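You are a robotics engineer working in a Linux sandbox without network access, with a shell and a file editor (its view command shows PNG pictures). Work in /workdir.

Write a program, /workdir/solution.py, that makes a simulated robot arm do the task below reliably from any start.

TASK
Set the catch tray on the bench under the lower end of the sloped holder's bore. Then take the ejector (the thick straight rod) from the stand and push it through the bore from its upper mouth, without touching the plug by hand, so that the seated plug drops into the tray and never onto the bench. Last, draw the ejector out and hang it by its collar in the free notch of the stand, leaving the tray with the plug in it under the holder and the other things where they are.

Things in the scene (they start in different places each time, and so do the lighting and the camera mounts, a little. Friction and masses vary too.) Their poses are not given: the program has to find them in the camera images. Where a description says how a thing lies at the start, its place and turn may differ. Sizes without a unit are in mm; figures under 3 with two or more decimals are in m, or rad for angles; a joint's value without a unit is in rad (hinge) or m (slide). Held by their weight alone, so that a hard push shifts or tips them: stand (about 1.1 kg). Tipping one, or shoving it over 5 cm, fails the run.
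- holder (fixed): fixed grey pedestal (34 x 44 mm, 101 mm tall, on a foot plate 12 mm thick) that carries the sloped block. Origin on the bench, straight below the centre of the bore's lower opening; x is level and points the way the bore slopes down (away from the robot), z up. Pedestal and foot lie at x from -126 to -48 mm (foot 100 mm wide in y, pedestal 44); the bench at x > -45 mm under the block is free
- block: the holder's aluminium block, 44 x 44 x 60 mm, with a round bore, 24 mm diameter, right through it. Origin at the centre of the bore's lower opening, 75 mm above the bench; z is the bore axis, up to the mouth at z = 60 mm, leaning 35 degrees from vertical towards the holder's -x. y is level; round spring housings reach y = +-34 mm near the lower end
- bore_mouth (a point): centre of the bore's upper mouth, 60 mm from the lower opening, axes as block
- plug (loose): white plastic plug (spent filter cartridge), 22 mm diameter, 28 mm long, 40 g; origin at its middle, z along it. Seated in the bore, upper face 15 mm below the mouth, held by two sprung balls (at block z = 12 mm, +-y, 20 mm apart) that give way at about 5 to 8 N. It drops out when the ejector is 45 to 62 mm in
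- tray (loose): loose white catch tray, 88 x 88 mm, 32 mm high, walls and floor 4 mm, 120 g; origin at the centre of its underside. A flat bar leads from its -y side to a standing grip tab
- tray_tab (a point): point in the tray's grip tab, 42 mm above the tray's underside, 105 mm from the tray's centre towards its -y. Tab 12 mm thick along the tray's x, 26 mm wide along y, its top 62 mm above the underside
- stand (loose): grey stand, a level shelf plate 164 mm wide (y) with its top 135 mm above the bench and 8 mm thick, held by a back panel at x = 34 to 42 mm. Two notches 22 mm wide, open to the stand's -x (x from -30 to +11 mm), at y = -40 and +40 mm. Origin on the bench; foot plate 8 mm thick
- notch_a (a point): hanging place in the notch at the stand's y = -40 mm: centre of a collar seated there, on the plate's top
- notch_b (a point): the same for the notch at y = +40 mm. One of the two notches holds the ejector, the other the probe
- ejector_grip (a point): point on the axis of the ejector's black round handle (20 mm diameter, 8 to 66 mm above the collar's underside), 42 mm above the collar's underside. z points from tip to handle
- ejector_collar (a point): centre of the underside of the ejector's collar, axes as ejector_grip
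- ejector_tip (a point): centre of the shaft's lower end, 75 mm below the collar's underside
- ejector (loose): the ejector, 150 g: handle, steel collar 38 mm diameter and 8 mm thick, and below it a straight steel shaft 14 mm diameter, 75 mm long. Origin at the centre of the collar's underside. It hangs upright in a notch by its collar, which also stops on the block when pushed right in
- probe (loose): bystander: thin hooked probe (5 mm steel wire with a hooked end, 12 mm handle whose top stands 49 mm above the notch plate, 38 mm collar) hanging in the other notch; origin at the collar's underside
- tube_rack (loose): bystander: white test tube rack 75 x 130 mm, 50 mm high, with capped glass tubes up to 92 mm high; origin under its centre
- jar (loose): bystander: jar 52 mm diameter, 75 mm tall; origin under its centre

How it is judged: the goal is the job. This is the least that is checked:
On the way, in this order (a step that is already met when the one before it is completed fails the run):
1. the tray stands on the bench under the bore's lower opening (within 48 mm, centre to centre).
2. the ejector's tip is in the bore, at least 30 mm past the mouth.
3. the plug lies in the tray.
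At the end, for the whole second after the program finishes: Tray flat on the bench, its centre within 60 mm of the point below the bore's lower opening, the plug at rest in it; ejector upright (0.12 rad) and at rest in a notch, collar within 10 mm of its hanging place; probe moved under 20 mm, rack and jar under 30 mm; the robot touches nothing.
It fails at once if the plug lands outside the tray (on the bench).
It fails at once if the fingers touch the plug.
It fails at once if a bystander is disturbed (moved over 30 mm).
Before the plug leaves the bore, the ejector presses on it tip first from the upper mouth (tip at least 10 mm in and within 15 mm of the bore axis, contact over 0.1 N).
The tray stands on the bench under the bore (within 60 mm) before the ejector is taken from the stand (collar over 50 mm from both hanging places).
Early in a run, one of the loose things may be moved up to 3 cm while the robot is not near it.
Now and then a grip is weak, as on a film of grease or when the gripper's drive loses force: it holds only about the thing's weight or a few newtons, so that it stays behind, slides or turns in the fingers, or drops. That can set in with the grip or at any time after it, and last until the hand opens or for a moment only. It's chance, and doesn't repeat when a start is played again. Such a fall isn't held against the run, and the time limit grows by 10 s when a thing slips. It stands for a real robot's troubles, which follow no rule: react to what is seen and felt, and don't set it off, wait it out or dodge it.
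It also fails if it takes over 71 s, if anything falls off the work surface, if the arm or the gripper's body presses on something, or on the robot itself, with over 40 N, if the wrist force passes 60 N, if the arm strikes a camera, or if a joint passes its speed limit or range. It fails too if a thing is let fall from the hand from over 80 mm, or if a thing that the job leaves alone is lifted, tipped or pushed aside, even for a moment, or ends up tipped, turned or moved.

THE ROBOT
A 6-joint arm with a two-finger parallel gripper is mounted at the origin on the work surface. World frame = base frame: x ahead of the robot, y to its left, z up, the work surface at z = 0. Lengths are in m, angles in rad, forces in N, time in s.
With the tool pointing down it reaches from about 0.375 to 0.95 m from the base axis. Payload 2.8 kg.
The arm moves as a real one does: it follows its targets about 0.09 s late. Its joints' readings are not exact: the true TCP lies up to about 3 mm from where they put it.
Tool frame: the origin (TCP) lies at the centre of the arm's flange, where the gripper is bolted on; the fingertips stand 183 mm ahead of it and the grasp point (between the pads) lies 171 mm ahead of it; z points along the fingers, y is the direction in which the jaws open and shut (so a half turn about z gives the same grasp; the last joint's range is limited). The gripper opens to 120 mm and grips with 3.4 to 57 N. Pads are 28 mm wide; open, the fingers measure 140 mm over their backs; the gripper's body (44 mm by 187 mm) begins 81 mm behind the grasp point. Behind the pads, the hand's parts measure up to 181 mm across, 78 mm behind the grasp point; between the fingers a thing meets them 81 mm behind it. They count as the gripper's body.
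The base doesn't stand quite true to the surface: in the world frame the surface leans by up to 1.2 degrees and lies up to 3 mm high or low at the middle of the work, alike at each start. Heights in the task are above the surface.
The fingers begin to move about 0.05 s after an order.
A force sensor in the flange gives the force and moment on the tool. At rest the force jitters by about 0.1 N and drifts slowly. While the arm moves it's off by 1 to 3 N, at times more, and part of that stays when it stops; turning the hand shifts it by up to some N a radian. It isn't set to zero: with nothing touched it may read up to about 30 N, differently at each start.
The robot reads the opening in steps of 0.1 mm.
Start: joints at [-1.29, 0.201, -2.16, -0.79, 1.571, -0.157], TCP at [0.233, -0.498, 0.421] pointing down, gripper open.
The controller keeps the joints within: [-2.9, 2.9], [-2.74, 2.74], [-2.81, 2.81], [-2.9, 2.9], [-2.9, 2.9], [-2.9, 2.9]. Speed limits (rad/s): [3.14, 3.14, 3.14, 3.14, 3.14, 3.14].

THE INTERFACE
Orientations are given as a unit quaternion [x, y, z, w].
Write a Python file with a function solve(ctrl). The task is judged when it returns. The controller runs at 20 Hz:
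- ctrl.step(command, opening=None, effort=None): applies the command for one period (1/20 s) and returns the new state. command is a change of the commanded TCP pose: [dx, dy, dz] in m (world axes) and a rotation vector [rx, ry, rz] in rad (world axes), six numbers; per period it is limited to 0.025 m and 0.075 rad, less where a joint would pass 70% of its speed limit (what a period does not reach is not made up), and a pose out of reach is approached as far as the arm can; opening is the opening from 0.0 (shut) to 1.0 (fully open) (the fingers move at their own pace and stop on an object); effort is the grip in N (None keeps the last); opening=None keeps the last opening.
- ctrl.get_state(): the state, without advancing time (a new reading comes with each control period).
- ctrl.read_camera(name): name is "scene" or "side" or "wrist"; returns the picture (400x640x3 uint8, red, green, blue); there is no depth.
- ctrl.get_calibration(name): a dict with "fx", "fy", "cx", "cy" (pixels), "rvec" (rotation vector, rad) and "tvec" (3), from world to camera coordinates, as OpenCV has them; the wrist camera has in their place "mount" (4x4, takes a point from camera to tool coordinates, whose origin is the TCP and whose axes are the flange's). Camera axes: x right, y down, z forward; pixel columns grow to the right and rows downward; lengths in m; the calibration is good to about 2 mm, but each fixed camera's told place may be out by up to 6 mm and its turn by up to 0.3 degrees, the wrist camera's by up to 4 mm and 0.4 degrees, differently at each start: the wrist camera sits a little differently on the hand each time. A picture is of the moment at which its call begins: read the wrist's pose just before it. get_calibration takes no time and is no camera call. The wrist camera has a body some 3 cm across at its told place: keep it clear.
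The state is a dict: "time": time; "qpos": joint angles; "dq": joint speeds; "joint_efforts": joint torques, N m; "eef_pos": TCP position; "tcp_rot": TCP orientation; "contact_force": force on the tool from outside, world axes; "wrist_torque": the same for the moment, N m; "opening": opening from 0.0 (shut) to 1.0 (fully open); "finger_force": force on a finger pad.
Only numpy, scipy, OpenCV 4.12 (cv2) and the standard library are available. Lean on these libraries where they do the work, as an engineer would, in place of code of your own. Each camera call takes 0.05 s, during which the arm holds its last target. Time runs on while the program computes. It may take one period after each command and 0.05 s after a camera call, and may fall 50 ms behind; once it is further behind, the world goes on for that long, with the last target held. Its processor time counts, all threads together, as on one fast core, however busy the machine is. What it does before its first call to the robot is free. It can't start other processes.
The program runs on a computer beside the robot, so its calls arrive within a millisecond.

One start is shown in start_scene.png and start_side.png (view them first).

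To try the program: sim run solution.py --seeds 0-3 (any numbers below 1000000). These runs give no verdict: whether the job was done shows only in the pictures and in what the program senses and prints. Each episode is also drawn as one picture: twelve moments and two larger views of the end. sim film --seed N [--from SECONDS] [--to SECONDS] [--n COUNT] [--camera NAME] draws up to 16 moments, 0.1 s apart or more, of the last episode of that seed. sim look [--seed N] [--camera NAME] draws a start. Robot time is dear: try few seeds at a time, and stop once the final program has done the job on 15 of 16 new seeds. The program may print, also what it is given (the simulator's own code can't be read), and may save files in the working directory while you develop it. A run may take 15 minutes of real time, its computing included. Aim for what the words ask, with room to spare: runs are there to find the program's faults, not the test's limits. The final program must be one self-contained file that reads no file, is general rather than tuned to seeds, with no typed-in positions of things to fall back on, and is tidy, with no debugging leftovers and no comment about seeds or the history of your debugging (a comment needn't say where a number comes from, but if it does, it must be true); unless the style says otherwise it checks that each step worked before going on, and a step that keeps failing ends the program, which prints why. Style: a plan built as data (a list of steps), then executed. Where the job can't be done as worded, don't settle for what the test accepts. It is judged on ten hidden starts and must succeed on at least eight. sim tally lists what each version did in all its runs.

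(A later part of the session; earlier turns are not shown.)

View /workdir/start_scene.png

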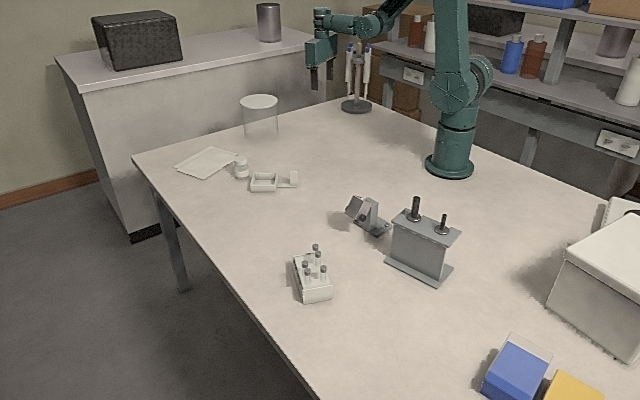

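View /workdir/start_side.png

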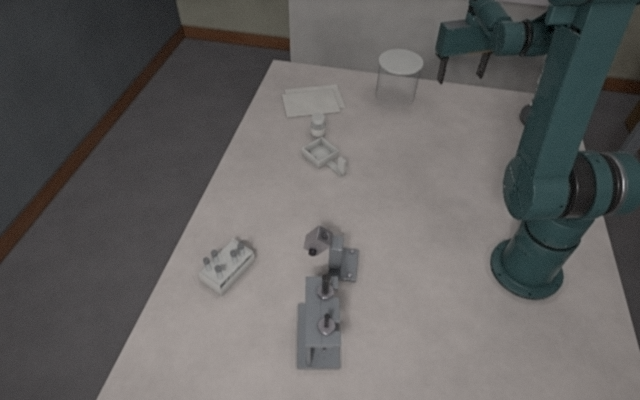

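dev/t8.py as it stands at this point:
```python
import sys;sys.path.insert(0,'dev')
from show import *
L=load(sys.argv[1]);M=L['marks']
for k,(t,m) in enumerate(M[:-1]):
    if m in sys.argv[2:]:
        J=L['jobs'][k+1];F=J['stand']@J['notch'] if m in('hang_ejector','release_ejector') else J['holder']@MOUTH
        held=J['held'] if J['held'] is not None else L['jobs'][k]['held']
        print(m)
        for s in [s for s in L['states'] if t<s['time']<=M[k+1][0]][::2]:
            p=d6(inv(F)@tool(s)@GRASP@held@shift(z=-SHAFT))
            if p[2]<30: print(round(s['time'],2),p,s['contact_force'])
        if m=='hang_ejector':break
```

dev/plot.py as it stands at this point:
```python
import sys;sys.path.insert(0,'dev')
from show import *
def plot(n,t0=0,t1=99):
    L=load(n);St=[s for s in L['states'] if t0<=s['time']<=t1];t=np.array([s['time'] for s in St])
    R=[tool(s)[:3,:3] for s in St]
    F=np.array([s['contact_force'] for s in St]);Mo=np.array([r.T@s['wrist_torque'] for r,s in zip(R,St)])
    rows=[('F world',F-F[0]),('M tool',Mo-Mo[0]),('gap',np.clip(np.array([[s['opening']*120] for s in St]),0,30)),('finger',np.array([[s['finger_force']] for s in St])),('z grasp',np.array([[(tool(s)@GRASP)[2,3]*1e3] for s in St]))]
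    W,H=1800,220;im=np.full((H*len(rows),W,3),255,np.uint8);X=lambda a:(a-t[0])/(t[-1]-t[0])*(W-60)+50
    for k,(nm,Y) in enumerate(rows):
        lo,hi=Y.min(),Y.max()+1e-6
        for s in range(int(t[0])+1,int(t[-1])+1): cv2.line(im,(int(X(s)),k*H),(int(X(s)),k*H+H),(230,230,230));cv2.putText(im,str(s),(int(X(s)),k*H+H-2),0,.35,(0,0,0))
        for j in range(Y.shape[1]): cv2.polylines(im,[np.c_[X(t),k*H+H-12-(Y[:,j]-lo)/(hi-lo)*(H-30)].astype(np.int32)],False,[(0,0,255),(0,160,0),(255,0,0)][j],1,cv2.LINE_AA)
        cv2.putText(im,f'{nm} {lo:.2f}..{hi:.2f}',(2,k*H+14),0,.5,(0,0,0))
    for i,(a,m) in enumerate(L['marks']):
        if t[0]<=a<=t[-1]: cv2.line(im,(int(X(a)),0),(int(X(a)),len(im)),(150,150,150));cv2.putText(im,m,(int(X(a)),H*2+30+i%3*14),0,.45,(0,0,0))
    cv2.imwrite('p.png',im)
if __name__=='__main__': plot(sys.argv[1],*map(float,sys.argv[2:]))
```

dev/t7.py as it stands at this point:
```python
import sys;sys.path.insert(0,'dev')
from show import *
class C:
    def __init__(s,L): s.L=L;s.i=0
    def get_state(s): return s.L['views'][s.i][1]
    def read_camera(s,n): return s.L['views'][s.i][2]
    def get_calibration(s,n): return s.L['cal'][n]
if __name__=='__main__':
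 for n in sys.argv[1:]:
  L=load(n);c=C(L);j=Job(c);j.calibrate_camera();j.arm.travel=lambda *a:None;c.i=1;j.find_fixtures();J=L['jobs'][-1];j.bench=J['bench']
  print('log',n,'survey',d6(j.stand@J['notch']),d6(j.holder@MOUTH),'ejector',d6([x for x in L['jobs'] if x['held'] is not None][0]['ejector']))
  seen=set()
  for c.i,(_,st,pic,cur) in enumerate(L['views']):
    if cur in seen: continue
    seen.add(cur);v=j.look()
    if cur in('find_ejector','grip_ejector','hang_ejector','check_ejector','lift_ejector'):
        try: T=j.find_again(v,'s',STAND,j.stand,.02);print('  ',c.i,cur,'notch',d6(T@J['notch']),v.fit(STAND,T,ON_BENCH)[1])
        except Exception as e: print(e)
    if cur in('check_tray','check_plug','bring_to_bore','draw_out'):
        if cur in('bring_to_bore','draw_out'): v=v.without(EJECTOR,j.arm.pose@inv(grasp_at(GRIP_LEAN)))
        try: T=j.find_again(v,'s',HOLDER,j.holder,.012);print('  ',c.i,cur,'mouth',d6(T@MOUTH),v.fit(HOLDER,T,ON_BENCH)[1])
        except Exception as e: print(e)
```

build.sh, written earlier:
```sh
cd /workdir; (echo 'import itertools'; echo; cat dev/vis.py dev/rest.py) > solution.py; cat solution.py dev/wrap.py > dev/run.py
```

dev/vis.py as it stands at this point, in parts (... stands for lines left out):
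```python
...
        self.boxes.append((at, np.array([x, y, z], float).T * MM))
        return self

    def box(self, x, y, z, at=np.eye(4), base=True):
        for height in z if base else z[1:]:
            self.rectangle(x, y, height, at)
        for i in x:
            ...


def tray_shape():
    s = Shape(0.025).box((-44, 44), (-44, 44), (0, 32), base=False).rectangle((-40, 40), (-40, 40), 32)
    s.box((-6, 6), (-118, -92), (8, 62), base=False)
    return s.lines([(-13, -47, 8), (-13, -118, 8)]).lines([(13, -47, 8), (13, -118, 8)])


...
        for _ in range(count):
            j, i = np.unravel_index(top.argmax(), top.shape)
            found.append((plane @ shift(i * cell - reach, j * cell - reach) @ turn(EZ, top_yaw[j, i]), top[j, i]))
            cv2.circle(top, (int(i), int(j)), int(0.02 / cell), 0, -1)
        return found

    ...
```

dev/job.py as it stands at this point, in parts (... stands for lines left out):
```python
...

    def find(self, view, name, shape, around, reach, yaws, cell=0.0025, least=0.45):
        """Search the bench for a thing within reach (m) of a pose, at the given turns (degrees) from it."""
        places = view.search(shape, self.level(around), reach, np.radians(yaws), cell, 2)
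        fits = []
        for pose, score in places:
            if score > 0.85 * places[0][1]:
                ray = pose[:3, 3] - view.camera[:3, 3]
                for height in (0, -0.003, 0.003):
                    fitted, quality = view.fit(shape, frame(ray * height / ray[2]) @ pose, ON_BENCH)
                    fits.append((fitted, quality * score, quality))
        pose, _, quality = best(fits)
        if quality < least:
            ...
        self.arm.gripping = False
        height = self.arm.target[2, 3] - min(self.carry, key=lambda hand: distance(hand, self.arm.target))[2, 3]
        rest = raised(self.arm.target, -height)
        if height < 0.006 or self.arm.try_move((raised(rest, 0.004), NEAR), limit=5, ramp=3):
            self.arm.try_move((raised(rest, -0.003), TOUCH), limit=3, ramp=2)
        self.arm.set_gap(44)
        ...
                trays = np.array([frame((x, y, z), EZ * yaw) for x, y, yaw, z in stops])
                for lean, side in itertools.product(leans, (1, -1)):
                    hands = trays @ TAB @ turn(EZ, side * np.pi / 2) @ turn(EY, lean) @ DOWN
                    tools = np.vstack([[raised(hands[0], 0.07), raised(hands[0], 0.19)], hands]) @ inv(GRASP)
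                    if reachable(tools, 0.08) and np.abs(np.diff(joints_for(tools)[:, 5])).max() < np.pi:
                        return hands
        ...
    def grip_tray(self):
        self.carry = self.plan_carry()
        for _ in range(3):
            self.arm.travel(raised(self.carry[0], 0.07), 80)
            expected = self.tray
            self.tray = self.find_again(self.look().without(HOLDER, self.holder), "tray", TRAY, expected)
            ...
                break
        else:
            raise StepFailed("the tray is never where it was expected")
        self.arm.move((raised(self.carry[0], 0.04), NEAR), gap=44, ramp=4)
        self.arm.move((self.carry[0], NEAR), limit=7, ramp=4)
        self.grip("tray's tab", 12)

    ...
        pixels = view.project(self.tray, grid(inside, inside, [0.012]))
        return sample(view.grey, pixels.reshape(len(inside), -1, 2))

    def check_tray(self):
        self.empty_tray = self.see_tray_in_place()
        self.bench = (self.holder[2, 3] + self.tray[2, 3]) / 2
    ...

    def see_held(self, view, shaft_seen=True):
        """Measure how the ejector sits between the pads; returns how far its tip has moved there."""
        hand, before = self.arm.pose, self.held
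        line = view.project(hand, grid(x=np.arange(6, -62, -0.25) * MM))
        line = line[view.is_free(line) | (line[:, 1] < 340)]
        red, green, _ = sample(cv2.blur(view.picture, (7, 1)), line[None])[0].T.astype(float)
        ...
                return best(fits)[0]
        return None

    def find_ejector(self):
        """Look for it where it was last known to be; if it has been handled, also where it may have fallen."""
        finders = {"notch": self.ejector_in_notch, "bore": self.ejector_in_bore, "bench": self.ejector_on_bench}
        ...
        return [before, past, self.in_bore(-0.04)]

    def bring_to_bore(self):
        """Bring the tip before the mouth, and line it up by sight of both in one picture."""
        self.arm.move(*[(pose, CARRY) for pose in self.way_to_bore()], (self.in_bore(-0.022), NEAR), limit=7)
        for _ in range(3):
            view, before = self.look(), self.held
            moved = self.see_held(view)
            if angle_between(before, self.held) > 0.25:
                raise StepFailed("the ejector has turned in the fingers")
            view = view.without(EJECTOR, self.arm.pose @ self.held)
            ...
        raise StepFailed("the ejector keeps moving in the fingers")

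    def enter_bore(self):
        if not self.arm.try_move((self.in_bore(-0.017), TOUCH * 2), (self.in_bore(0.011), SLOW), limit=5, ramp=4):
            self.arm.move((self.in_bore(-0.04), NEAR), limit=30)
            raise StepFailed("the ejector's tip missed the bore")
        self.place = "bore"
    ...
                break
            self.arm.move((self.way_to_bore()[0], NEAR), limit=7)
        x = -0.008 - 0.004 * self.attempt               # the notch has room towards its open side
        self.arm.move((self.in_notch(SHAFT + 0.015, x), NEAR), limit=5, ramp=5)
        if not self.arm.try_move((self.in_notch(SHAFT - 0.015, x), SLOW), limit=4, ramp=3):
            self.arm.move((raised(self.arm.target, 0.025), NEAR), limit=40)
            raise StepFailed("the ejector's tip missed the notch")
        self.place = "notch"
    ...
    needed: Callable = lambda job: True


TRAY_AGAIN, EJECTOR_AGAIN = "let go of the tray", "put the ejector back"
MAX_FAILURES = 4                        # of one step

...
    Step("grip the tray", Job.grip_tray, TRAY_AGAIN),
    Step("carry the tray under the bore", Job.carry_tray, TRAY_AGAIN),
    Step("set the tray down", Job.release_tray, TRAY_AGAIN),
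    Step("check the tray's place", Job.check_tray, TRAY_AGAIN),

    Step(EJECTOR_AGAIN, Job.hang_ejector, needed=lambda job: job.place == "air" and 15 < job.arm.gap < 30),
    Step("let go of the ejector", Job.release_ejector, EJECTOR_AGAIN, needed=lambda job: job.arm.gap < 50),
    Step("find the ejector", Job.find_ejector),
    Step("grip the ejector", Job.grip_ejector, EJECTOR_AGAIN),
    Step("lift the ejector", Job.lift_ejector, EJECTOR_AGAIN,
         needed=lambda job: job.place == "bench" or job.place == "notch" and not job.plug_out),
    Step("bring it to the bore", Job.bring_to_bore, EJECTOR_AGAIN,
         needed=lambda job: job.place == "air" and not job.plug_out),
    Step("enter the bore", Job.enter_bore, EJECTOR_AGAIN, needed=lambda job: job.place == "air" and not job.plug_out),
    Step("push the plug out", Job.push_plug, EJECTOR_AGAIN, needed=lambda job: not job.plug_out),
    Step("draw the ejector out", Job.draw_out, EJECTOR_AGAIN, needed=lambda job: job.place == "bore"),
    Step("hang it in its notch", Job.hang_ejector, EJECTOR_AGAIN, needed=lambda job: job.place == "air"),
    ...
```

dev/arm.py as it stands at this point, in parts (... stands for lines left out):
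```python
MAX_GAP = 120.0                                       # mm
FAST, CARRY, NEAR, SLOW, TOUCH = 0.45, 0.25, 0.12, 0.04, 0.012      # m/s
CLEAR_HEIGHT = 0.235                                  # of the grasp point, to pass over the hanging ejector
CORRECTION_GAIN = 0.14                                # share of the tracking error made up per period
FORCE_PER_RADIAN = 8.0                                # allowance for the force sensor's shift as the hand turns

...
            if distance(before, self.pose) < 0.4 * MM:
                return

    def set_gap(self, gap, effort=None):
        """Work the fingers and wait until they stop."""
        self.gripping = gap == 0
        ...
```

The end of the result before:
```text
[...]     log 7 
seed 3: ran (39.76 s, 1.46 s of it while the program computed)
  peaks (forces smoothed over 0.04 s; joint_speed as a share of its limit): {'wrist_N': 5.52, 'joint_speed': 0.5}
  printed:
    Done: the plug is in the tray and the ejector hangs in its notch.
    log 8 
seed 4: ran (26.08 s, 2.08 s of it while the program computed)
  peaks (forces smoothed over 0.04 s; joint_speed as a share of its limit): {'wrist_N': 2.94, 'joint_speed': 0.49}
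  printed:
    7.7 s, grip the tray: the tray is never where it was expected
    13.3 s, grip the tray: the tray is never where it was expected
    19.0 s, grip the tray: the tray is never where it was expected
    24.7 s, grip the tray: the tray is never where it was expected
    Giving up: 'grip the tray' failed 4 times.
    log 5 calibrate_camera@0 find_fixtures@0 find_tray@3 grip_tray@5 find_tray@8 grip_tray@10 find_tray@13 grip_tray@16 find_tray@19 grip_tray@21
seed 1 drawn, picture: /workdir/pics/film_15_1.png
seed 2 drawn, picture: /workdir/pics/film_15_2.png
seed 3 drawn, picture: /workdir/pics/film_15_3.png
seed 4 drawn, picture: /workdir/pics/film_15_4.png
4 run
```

```bash
cd /workdir; python3 dev/show.py 5 2 3 4 5 | awk '$1>1&&$1<6'; python3 dev/t8.py 7 enter_bore  hang_ejector | awk 'NR%2'; python3 dev/plot.py 7 5
```

View /workdir/m.png

View /workdir/p.png

```text
2 4.4 find_tray TRAY [ 448.4 -236.1   -2.6    0.     0.1   97.6] 0.89 moved [-1.6 -1.1 -2.6]
2 4.4 find_tray TRAY [ 448.5 -236.    -3.7    0.     0.1   97.6] 0.9 moved [-1.7 -1.2 -0.7]
2 4.4 find_tray TRAY [ 448.4 -236.2   -1.4    0.     0.    97.7] 0.88 moved [-1.4 -1.  -4.4]
3 6.4 grip_tray TRAY [ 463.3 -234.2   -0.3    0.2    0.4   97.5] 0.61 moved [-0.1 -0.1 -0.3]
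3 6.4 grip_tray TRAY [ 463.9 -234.    -1.8   -0.4    0.4   97.5] 0.64 moved [2.4 0.1 1.2]
3 6.4 grip_tray TRAY [ 463.4 -234.2   -0.1    0.1    0.4   97.5] 0.61 moved [-1.9 -0.3 -3.1]
4 7.1 grip_tray TRAY [ 448.2 -236.1   -0.7    0.2    0.3   97.6] 0.84 moved [-2.3 -0.3 -0.7]
4 7.1 grip_tray TRAY [ 448.1 -236.1   -0.9    0.2    0.3   97.6] 0.85 moved [-0.2 -0.2  2.1]
4 7.1 grip_tray TRAY [ 448.4 -236.1   -0.4    0.2    0.3   97.6] 0.84 moved [-4.3 -0.5 -3.4]
4 7.1 grip_tray TRAY [ 478.9 -231.9   -1.9    0.    -0.1   97.1] 0.5 moved [ 0.2  0.2 -1.9]
4 7.1 grip_tray TRAY [ 478.7 -231.9   -2.2    0.    -0.1   97.1] 0.51 moved [1.9 0.2 0.8]
4 7.1 grip_tray TRAY [ 477.8 -232.2   -0.5    0.2    0.2   97.3] 0.48 moved [-2.9 -0.2 -3.5]
5 7.7 grip_tray TRAY [ 462.3 -234.2   -0.8    0.1    0.1   97.5] 0.68 moved [ 0.8  0.1 -0.8]
5 7.7 grip_tray TRAY [ 461.7 -234.2   -1.4   -0.     0.1   97.5] 0.68 moved [2.1 0.2 1.6]
5 7.7 grip_tray TRAY [ 462.5 -234.2   -0.6    0.1    0.1   97.5] 0.68 moved [-0.9  0.1 -3.6]
enter_bore
24.18 [-1.4 -3.4 19.7  1.1  0.2  1.8] [  0.2  -3.4 -20. ]
24.38 [-3.7 -4.7 17.6  0.4  0.4  0.8] [ -0.3  -4.6 -20.9]
24.57 [-0.4 -0.  15.4  0.1  0.   0.1] [ -0.6  -4.4 -20.5]
24.77 [ 0.6  1.7  8.2  0.1 -0.1  0.1] [ -1.1  -3.5 -21.1]
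24.98 [ 0.1  2.9  0.7  0.1 -0.1  0.2] [ -0.9  -3.3 -21. ]
25.18 [ 0.6 -0.1 -7.7 -0.1 -0.1  0.1] [ -0.4  -3.7 -22.3]
25.38 [  0.5  -0.8 -11.1  -0.   -0.   -0. ] [ -1.2  -3.6 -22. ]
29.02 [ -23.5 -229.9   10.6   -0.9  -33.8  -21.9] [ -0.4  -3.9 -21. ]
29.23 [ -32.7 -221.7    2.    -1.9  -30.3  -20. ] [ -1.6  -5.8 -20.6]
29.43 [ -37.2 -191.5    2.4   -2.5  -22.1  -14.6] [  0.1  -4.4 -21.4]
29.62 [ -44.9 -154.3    8.3   -2.1  -11.8   -8. ] [ -0.5  -5.8 -21.3]
29.82 [ -53.6 -114.9   13.7   -0.8   -2.    -2.2] [ -0.   -4.1 -23.7]
30.02 [-57.8 -67.9  14.6  -0.1   1.2  -0. ] [ -0.9  -5.2 -22.5]
30.23 [-59.  -21.   14.3  -0.1   1.3   0.1] [ -2.2  -2.2 -22.1]
30.43 [-55.   -0.4  16.    0.1   1.1   0. ] [ -0.7  -2.8 -21.9]
30.62 [-53.5   0.4  16.8   0.2   1.1  -0.1] [ -1.3  -3.9 -22.4]
30.95 [-49.3   1.4  16.8   0.2   1.   -0.1] [ -1.8  -4.4 -22.5]
31.15 [-29.1   3.8  15.8   0.3   0.7   0.2] [ -1.   -3.3 -22.4]
31.35 [-9.4 -0.5 14.6  0.1  0.5 -0. ] [ -0.2  -4.3 -22.5]
31.55 [-6.8 -1.5 14.9  0.1  0.4 -0. ] [ -0.9  -2.6 -22.7]
31.75 [-6.  -1.4 13.2  0.1  0.4 -0. ] [ -0.8  -4.1 -22.1]
31.95 [-6.5 -1.5  2.7  0.1  0.4 -0.1] [ -1.9  -3.6 -22.5]
32.15 [-7.  -1.5 -6.1  0.1  0.4 -0. ] [ -0.5  -3.2 -21.8]
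32.35 [ -7.1  -1.5 -13.7   0.1   0.4  -0. ] [ -0.3  -3.1 -21.6]
32.55 [ -7.4   0.2 -15.1   0.1   0.4   0.1] [ -1.7  -3.4 -21.2]
```

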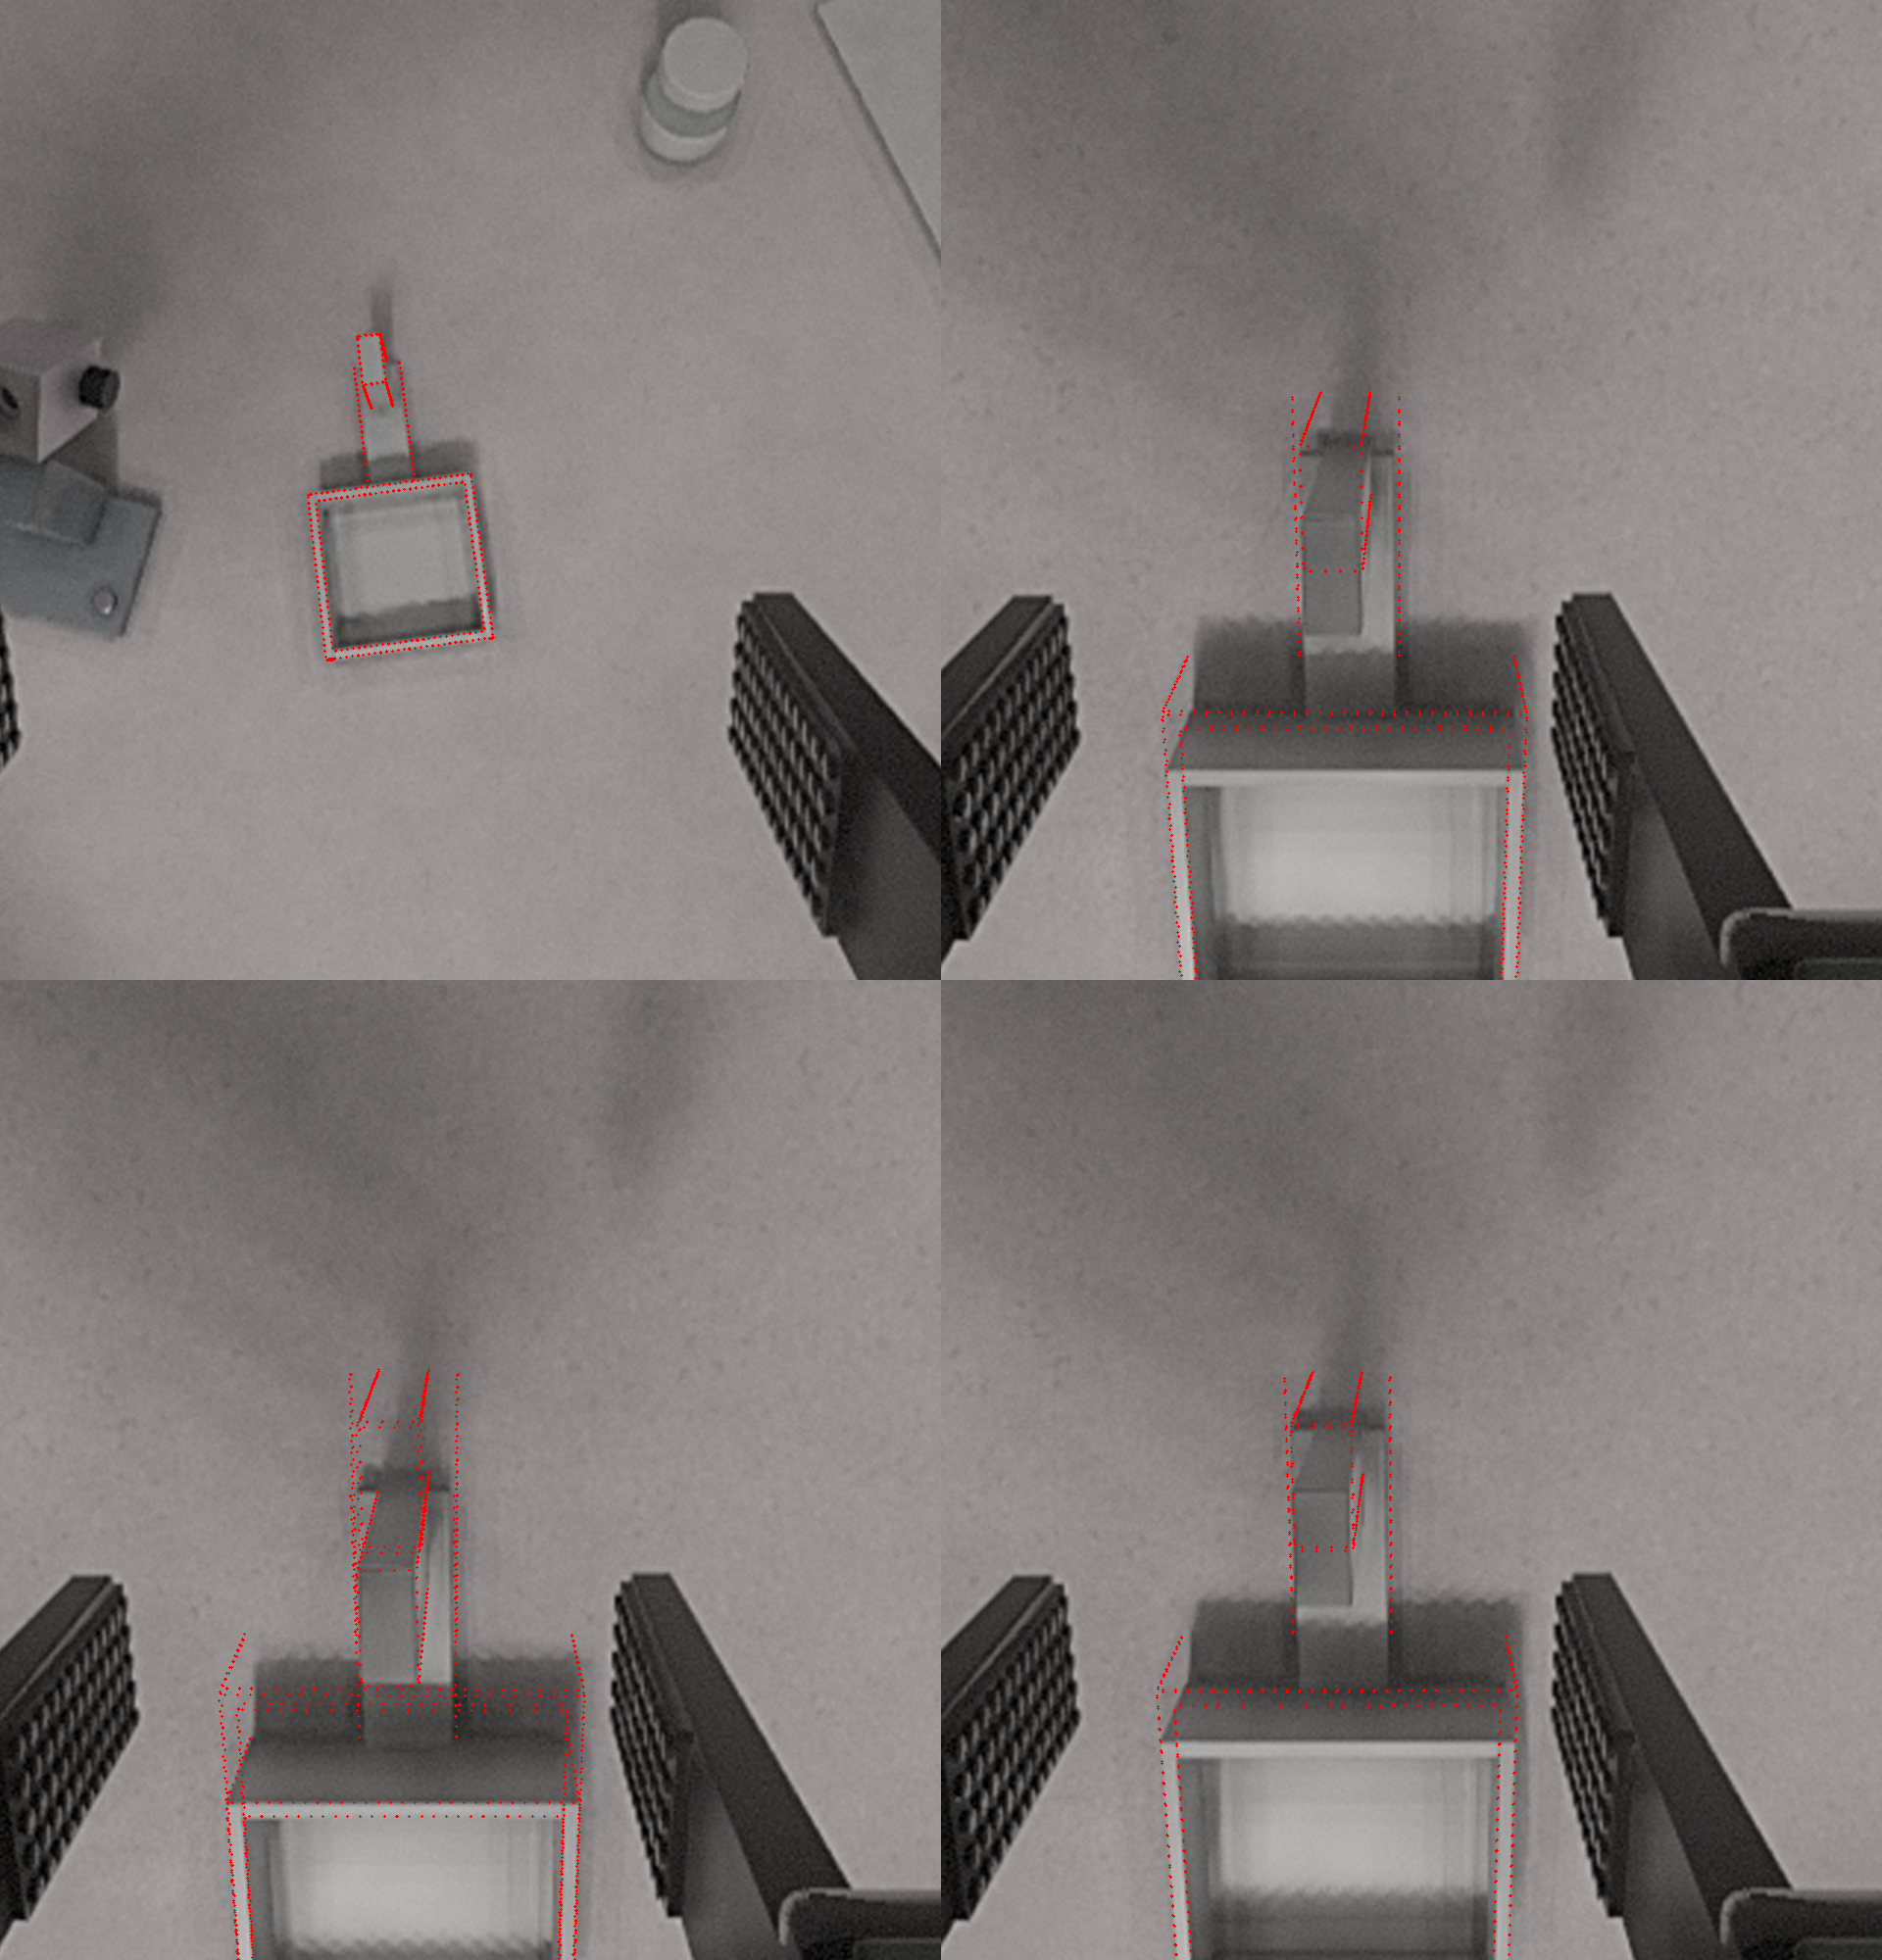

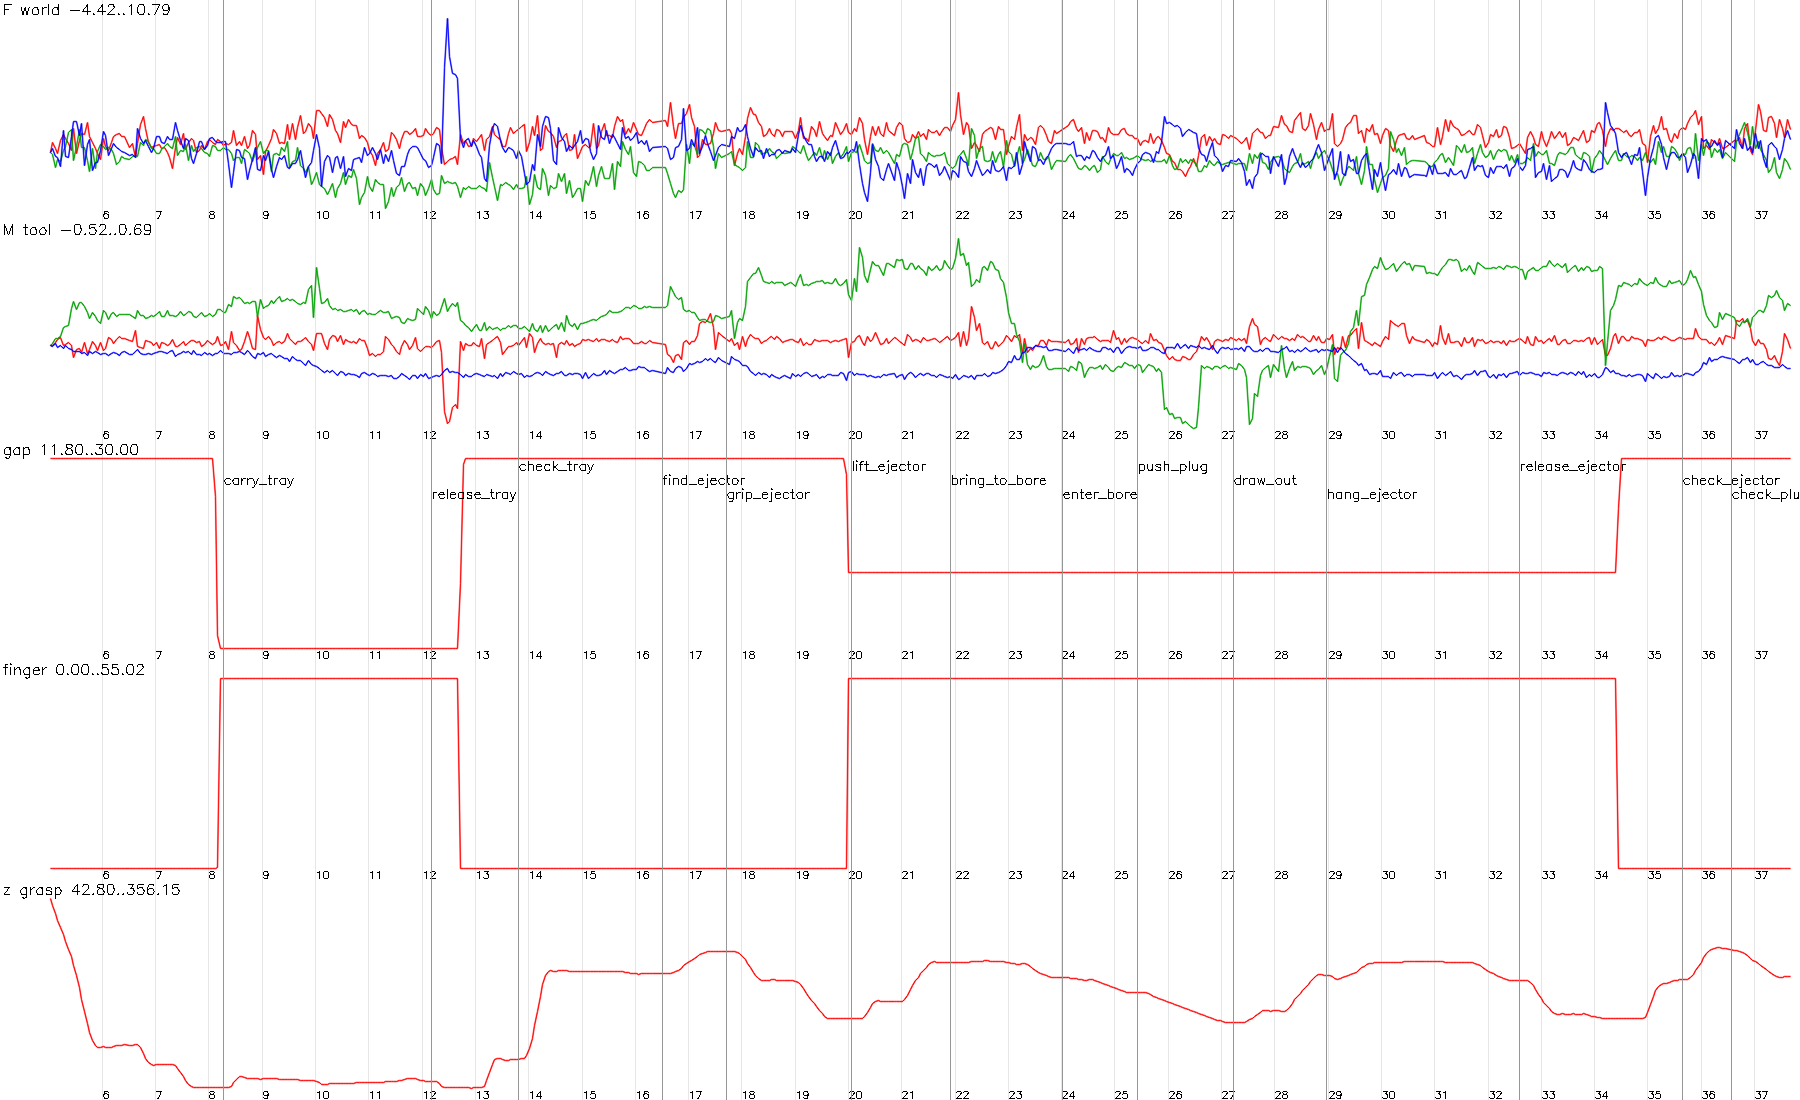

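```bash
cd /workdir; python3 - <<'E'
s=open('dev/vis.py').read()
s=s.replace("box((-44, 44), (-44, 44), (0, 32), base=False)","box((-44, 44), (-44, 44), (0, 32))")
s=s.replace("s.box((-6, 6), (-118, -92), (8, 62), base=False)","s.box((-6, 6), (-118, -92), (8, 62))")
s=s.replace("return s.lines([(-13, -47, 8), (-13, -118, 8)]).lines([(13, -47, 8), (13, -118, 8)])","return s.lines([(-12, -47, 8), (-12, -118, 8), (12, -118, 8), (12, -47, 8)])")
s=s.replace(", base=True","").replace("for height in z if base else z[1:]:","for height in z:")
s=s.replace("int(0.02 / cell)","6")
open('dev/vis.py','w').write(s)
j=open('dev/job.py').read()
j=j.replace("np.radians(yaws), cell, 2)","np.radians(yaws), cell, 4)").replace("if score > 0.85 * places[0][1]:","if score > 0.8 * places[0][1]:").replace("quality * score, quality","quality ** 2 * score, quality")
j=j.replace("[raised(hands[0], 0.07), raised(hands[0], 0.19)]","[raised(hands[0], 0.11), raised(hands[0], 0.19)]")
j=j.replace("self.arm.travel(raised(self.carry[0], 0.07), 80)","self.arm.travel(frame(0.015 * self.tray[:3, 1] + 0.11 * EZ) @ self.carry[0], 80)")
j=j.replace("self.arm.move((raised(self.carry[0], 0.04), NEAR), gap=44, ramp=4)\n        self.arm.move((self.carry[0], NEAR), limit=7, ramp=4)","self.arm.move((raised(self.carry[0], 0.05), CARRY), (self.carry[0], NEAR), limit=7, gap=44)")
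j=j.replace("self.arm.try_move((raised(rest, 0.004), NEAR), limit=5, ramp=3)","self.arm.try_move((raised(rest, 0.005), SLOW), limit=5, ramp=3)")
j=j.replace('''        """Bring the tip before the mouth, and line it up by sight of both in one picture."""
        self.arm.move(*[(pose, CARRY) for pose in self.way_to_bore()], (self.in_bore(-0.022), NEAR), limit=7)
''','''        self.arm.move(*[(pose, CARRY) for pose in self.way_to_bore()], (self.in_bore(-0.022), NEAR), limit=7)

    def line_up(self):
        """Measure the ejector and the bore in one picture, until the ejector is seen to sit still in the fingers."""
''')
j=j.replace('''        if not self.arm.try_move((self.in_bore(-0.017), TOUCH * 2), (self.in_bore(0.011), SLOW), limit=5, ramp=4):
            self.arm.move((self.in_bore(-0.04), NEAR), limit=30)''','''        self.arm.move((self.in_bore(-0.01), SLOW), limit=5, ramp=4)
        self.arm.converge()
        if not self.arm.try_move((self.in_bore(0.011), SLOW), limit=5, ramp=3):
            self.arm.move((self.in_bore(-0.022), SLOW), limit=40)''')
j=j.replace('''limit=5, ramp=5)
''','''limit=5, ramp=5)
        self.arm.converge()
''')
j=j.replace('''    Step("bring it to the bore", Job.bring_to_bore, EJECTOR_AGAIN,
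         needed=lambda job: job.place == "air" and not job.plug_out),
    Step("enter the bore", Job.enter_bore, EJECTOR_AGAIN, needed=lambda job: job.place == "air" and not job.plug_out),
''','''    Step("bring it to the bore", Job.bring_to_bore, EJECTOR_AGAIN, needed=bound_for_bore),
    Step("line it up with the bore", Job.line_up, EJECTOR_AGAIN, needed=bound_for_bore),
    Step("enter the bore", Job.enter_bore, "line it up with the bore", needed=bound_for_bore),
''').replace('''TRAY_AGAIN, EJECTOR_AGAIN =''','''def bound_for_bore(job):
    return job.place == "air" and not job.plug_out


TRAY_AGAIN, EJECTOR_AGAIN =''')
j=j.replace('''        hand, before = self.arm.pose, self.held
        line''','''        if self.arm.gap < 15:
            raise StepFailed("the fingers lost the ejector")
        hand, before = self.arm.pose, self.held
        line''')
open('dev/job.py','w').write(j)
r=open('dev/arm.py').read()
r=r.replace("GAIN = 0.14","GAIN = 0.11")
r=r.replace('''    def set_gap''','''    def converge(self):
        """Wait, for a moment at most, until the hand is within a millimetre of its target."""
        for _ in range(12):
            if distance(self.pose, self.target) < MM:
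                return
            self.step(correct=True)

    def set_gap''')
open('dev/arm.py','w').write(r)
E
sed -i "s/!=18/!=19/" dev/wrap.py; sh dev/build.sh; cat > dev/t13.py <<'E'
import sys;sys.path.insert(0,'dev')
from t7 import *
for n in sys.argv[1:]:
    L=load(n);c=C(L);j=Job(c);j.calibrate_camera();j.arm.travel=lambda *a:None;c.i=1;j.find_fixtures();print('log',n)
    for c.i,(_,st,pic,cur) in enumerate(L['views'][:8]):
        if cur=='find_tray': j.tray=None;j.find_tray();print('  survey',d6(j.tray),[d6(x)[:2] for x in j.jars]);j.plan_carry()
        if cur=='grip_tray': print('  hover ',d6(j.find_again(j.look(),'t',TRAY,j.tray)))
        if cur=='check_tray':
            try: j.check_tray()
            except StepFailed as e: print(e)
            print('  placed',d6(inv(j.holder)@j.tray))
    print('  holder',[d6(x['holder'])[5].round(1).item() for x,m in zip(L['jobs'],L['marks']) if m[1] in('find_tray','find_ejector','enter_bore')],d6(j.holder)[5])
E
python3 dev/t13.py 1 2 3 4 5 6 7 8
```

```text
log 1
  survey [ 555.  -289.5    0.1    0.1    0.2  130. ] [array([ 692., -410.])]
  hover  [ 558.4 -285.5   -1.4    0.2    0.2  129.4]
the tray is not under the bore
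  placed [ 16.6 -11.8  -9.1   0.6   0.1  -1.1]
  holder [-14.0, -13.9, -14.7] -13.972365813375527
log 2
  survey [ 448.4 -236.2   -1.2   -0.    -0.    97.6] [array([ 712., -396.])]
  hover  [ 447.5 -236.2   -1.1    0.3    0.4   97.6]
  placed [16.  -4.6 -1.5  0.5 -0.1 -1. ]
  holder [-15.1, -14.2, -14.4] -14.259621800991399
log 3
  survey [ 443.3 -208.1   -2.8    0.     0.    61.1] [array([ 744., -404.]), array([ 398., -246.])]
  hover  [ 442.9 -207.7   -0.3    0.2    0.2   61. ]
  placed [17.7 -5.6 -2.3  0.1  0.1 -0.5]
  holder [2.4, 2.8, 2.5, 2.5] 2.8569548071265265
log 4
  survey [ 491.3 -391.9   -1.8    0.     0.1   44. ] [array([ 748., -364.])]
  hover  [ 491.7 -389.8   -0.2    0.2    0.5   43.8]
  placed [12.1 -2.8 -3.3  0.3  0.   0.2]
  holder [15.7, 15.4, 15.0, 15.0] 15.415472128302381
log 5
  survey [ 453.9 -239.6   -1.9   -0.1   -0.1   97.2] [array([ 712., -396.])]
  hover  [ 447.9 -236.2   -1.1    0.1    0.4   97.6]
  hover  [ 448.1 -236.1   -0.7    0.2    0.3   97.6]
  hover  [ 447.8 -236.2   -0.9    0.3    0.3   97.7]
  survey [ 453.3 -235.6   -3.3   -0.     0.1   97.5] [array([ 712., -396.])]
  hover  [ 447.7 -236.2   -1.1    0.2    0.4   97.7]
  holder [-15.3, -15.3, -15.3, -15.3] -15.33081229917044
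log 6
  survey [ 494.7 -395.6   -3.7   -0.     0.    43.9] [array([ 748., -362.])]
  hover  [ 491.8 -389.9   -0.1    0.1    0.4   43.7]
  placed [13.9 -1.8 -3.3  0.1  0.2  0. ]
  holder [15.5, 15.5, 15.0] 15.520924917309097
log 7
  survey [ 556.1 -289.5   -3.3    0.     0.2  130. ] [array([ 692., -410.])]
  hover  [ 558.4 -285.6   -1.1    0.3    0.2  129.4]
  placed [16.9 -3.9 -4.   0.5 -0.2 -3. ]
  holder [-14.0, -11.4, -13.9] -11.376746637573053
log 8
  survey [ 443.4 -208.    -3.9    0.    -0.    61.1] [array([ 750., -406.])]
  hover  [ 442.9 -207.7   -0.3    0.2    0.2   61. ]
  placed [16.7 -2.  -0.9  0.2  0.1 -0.5]
  holder [2.4, 2.8, 2.6] 2.8028042094123817
```

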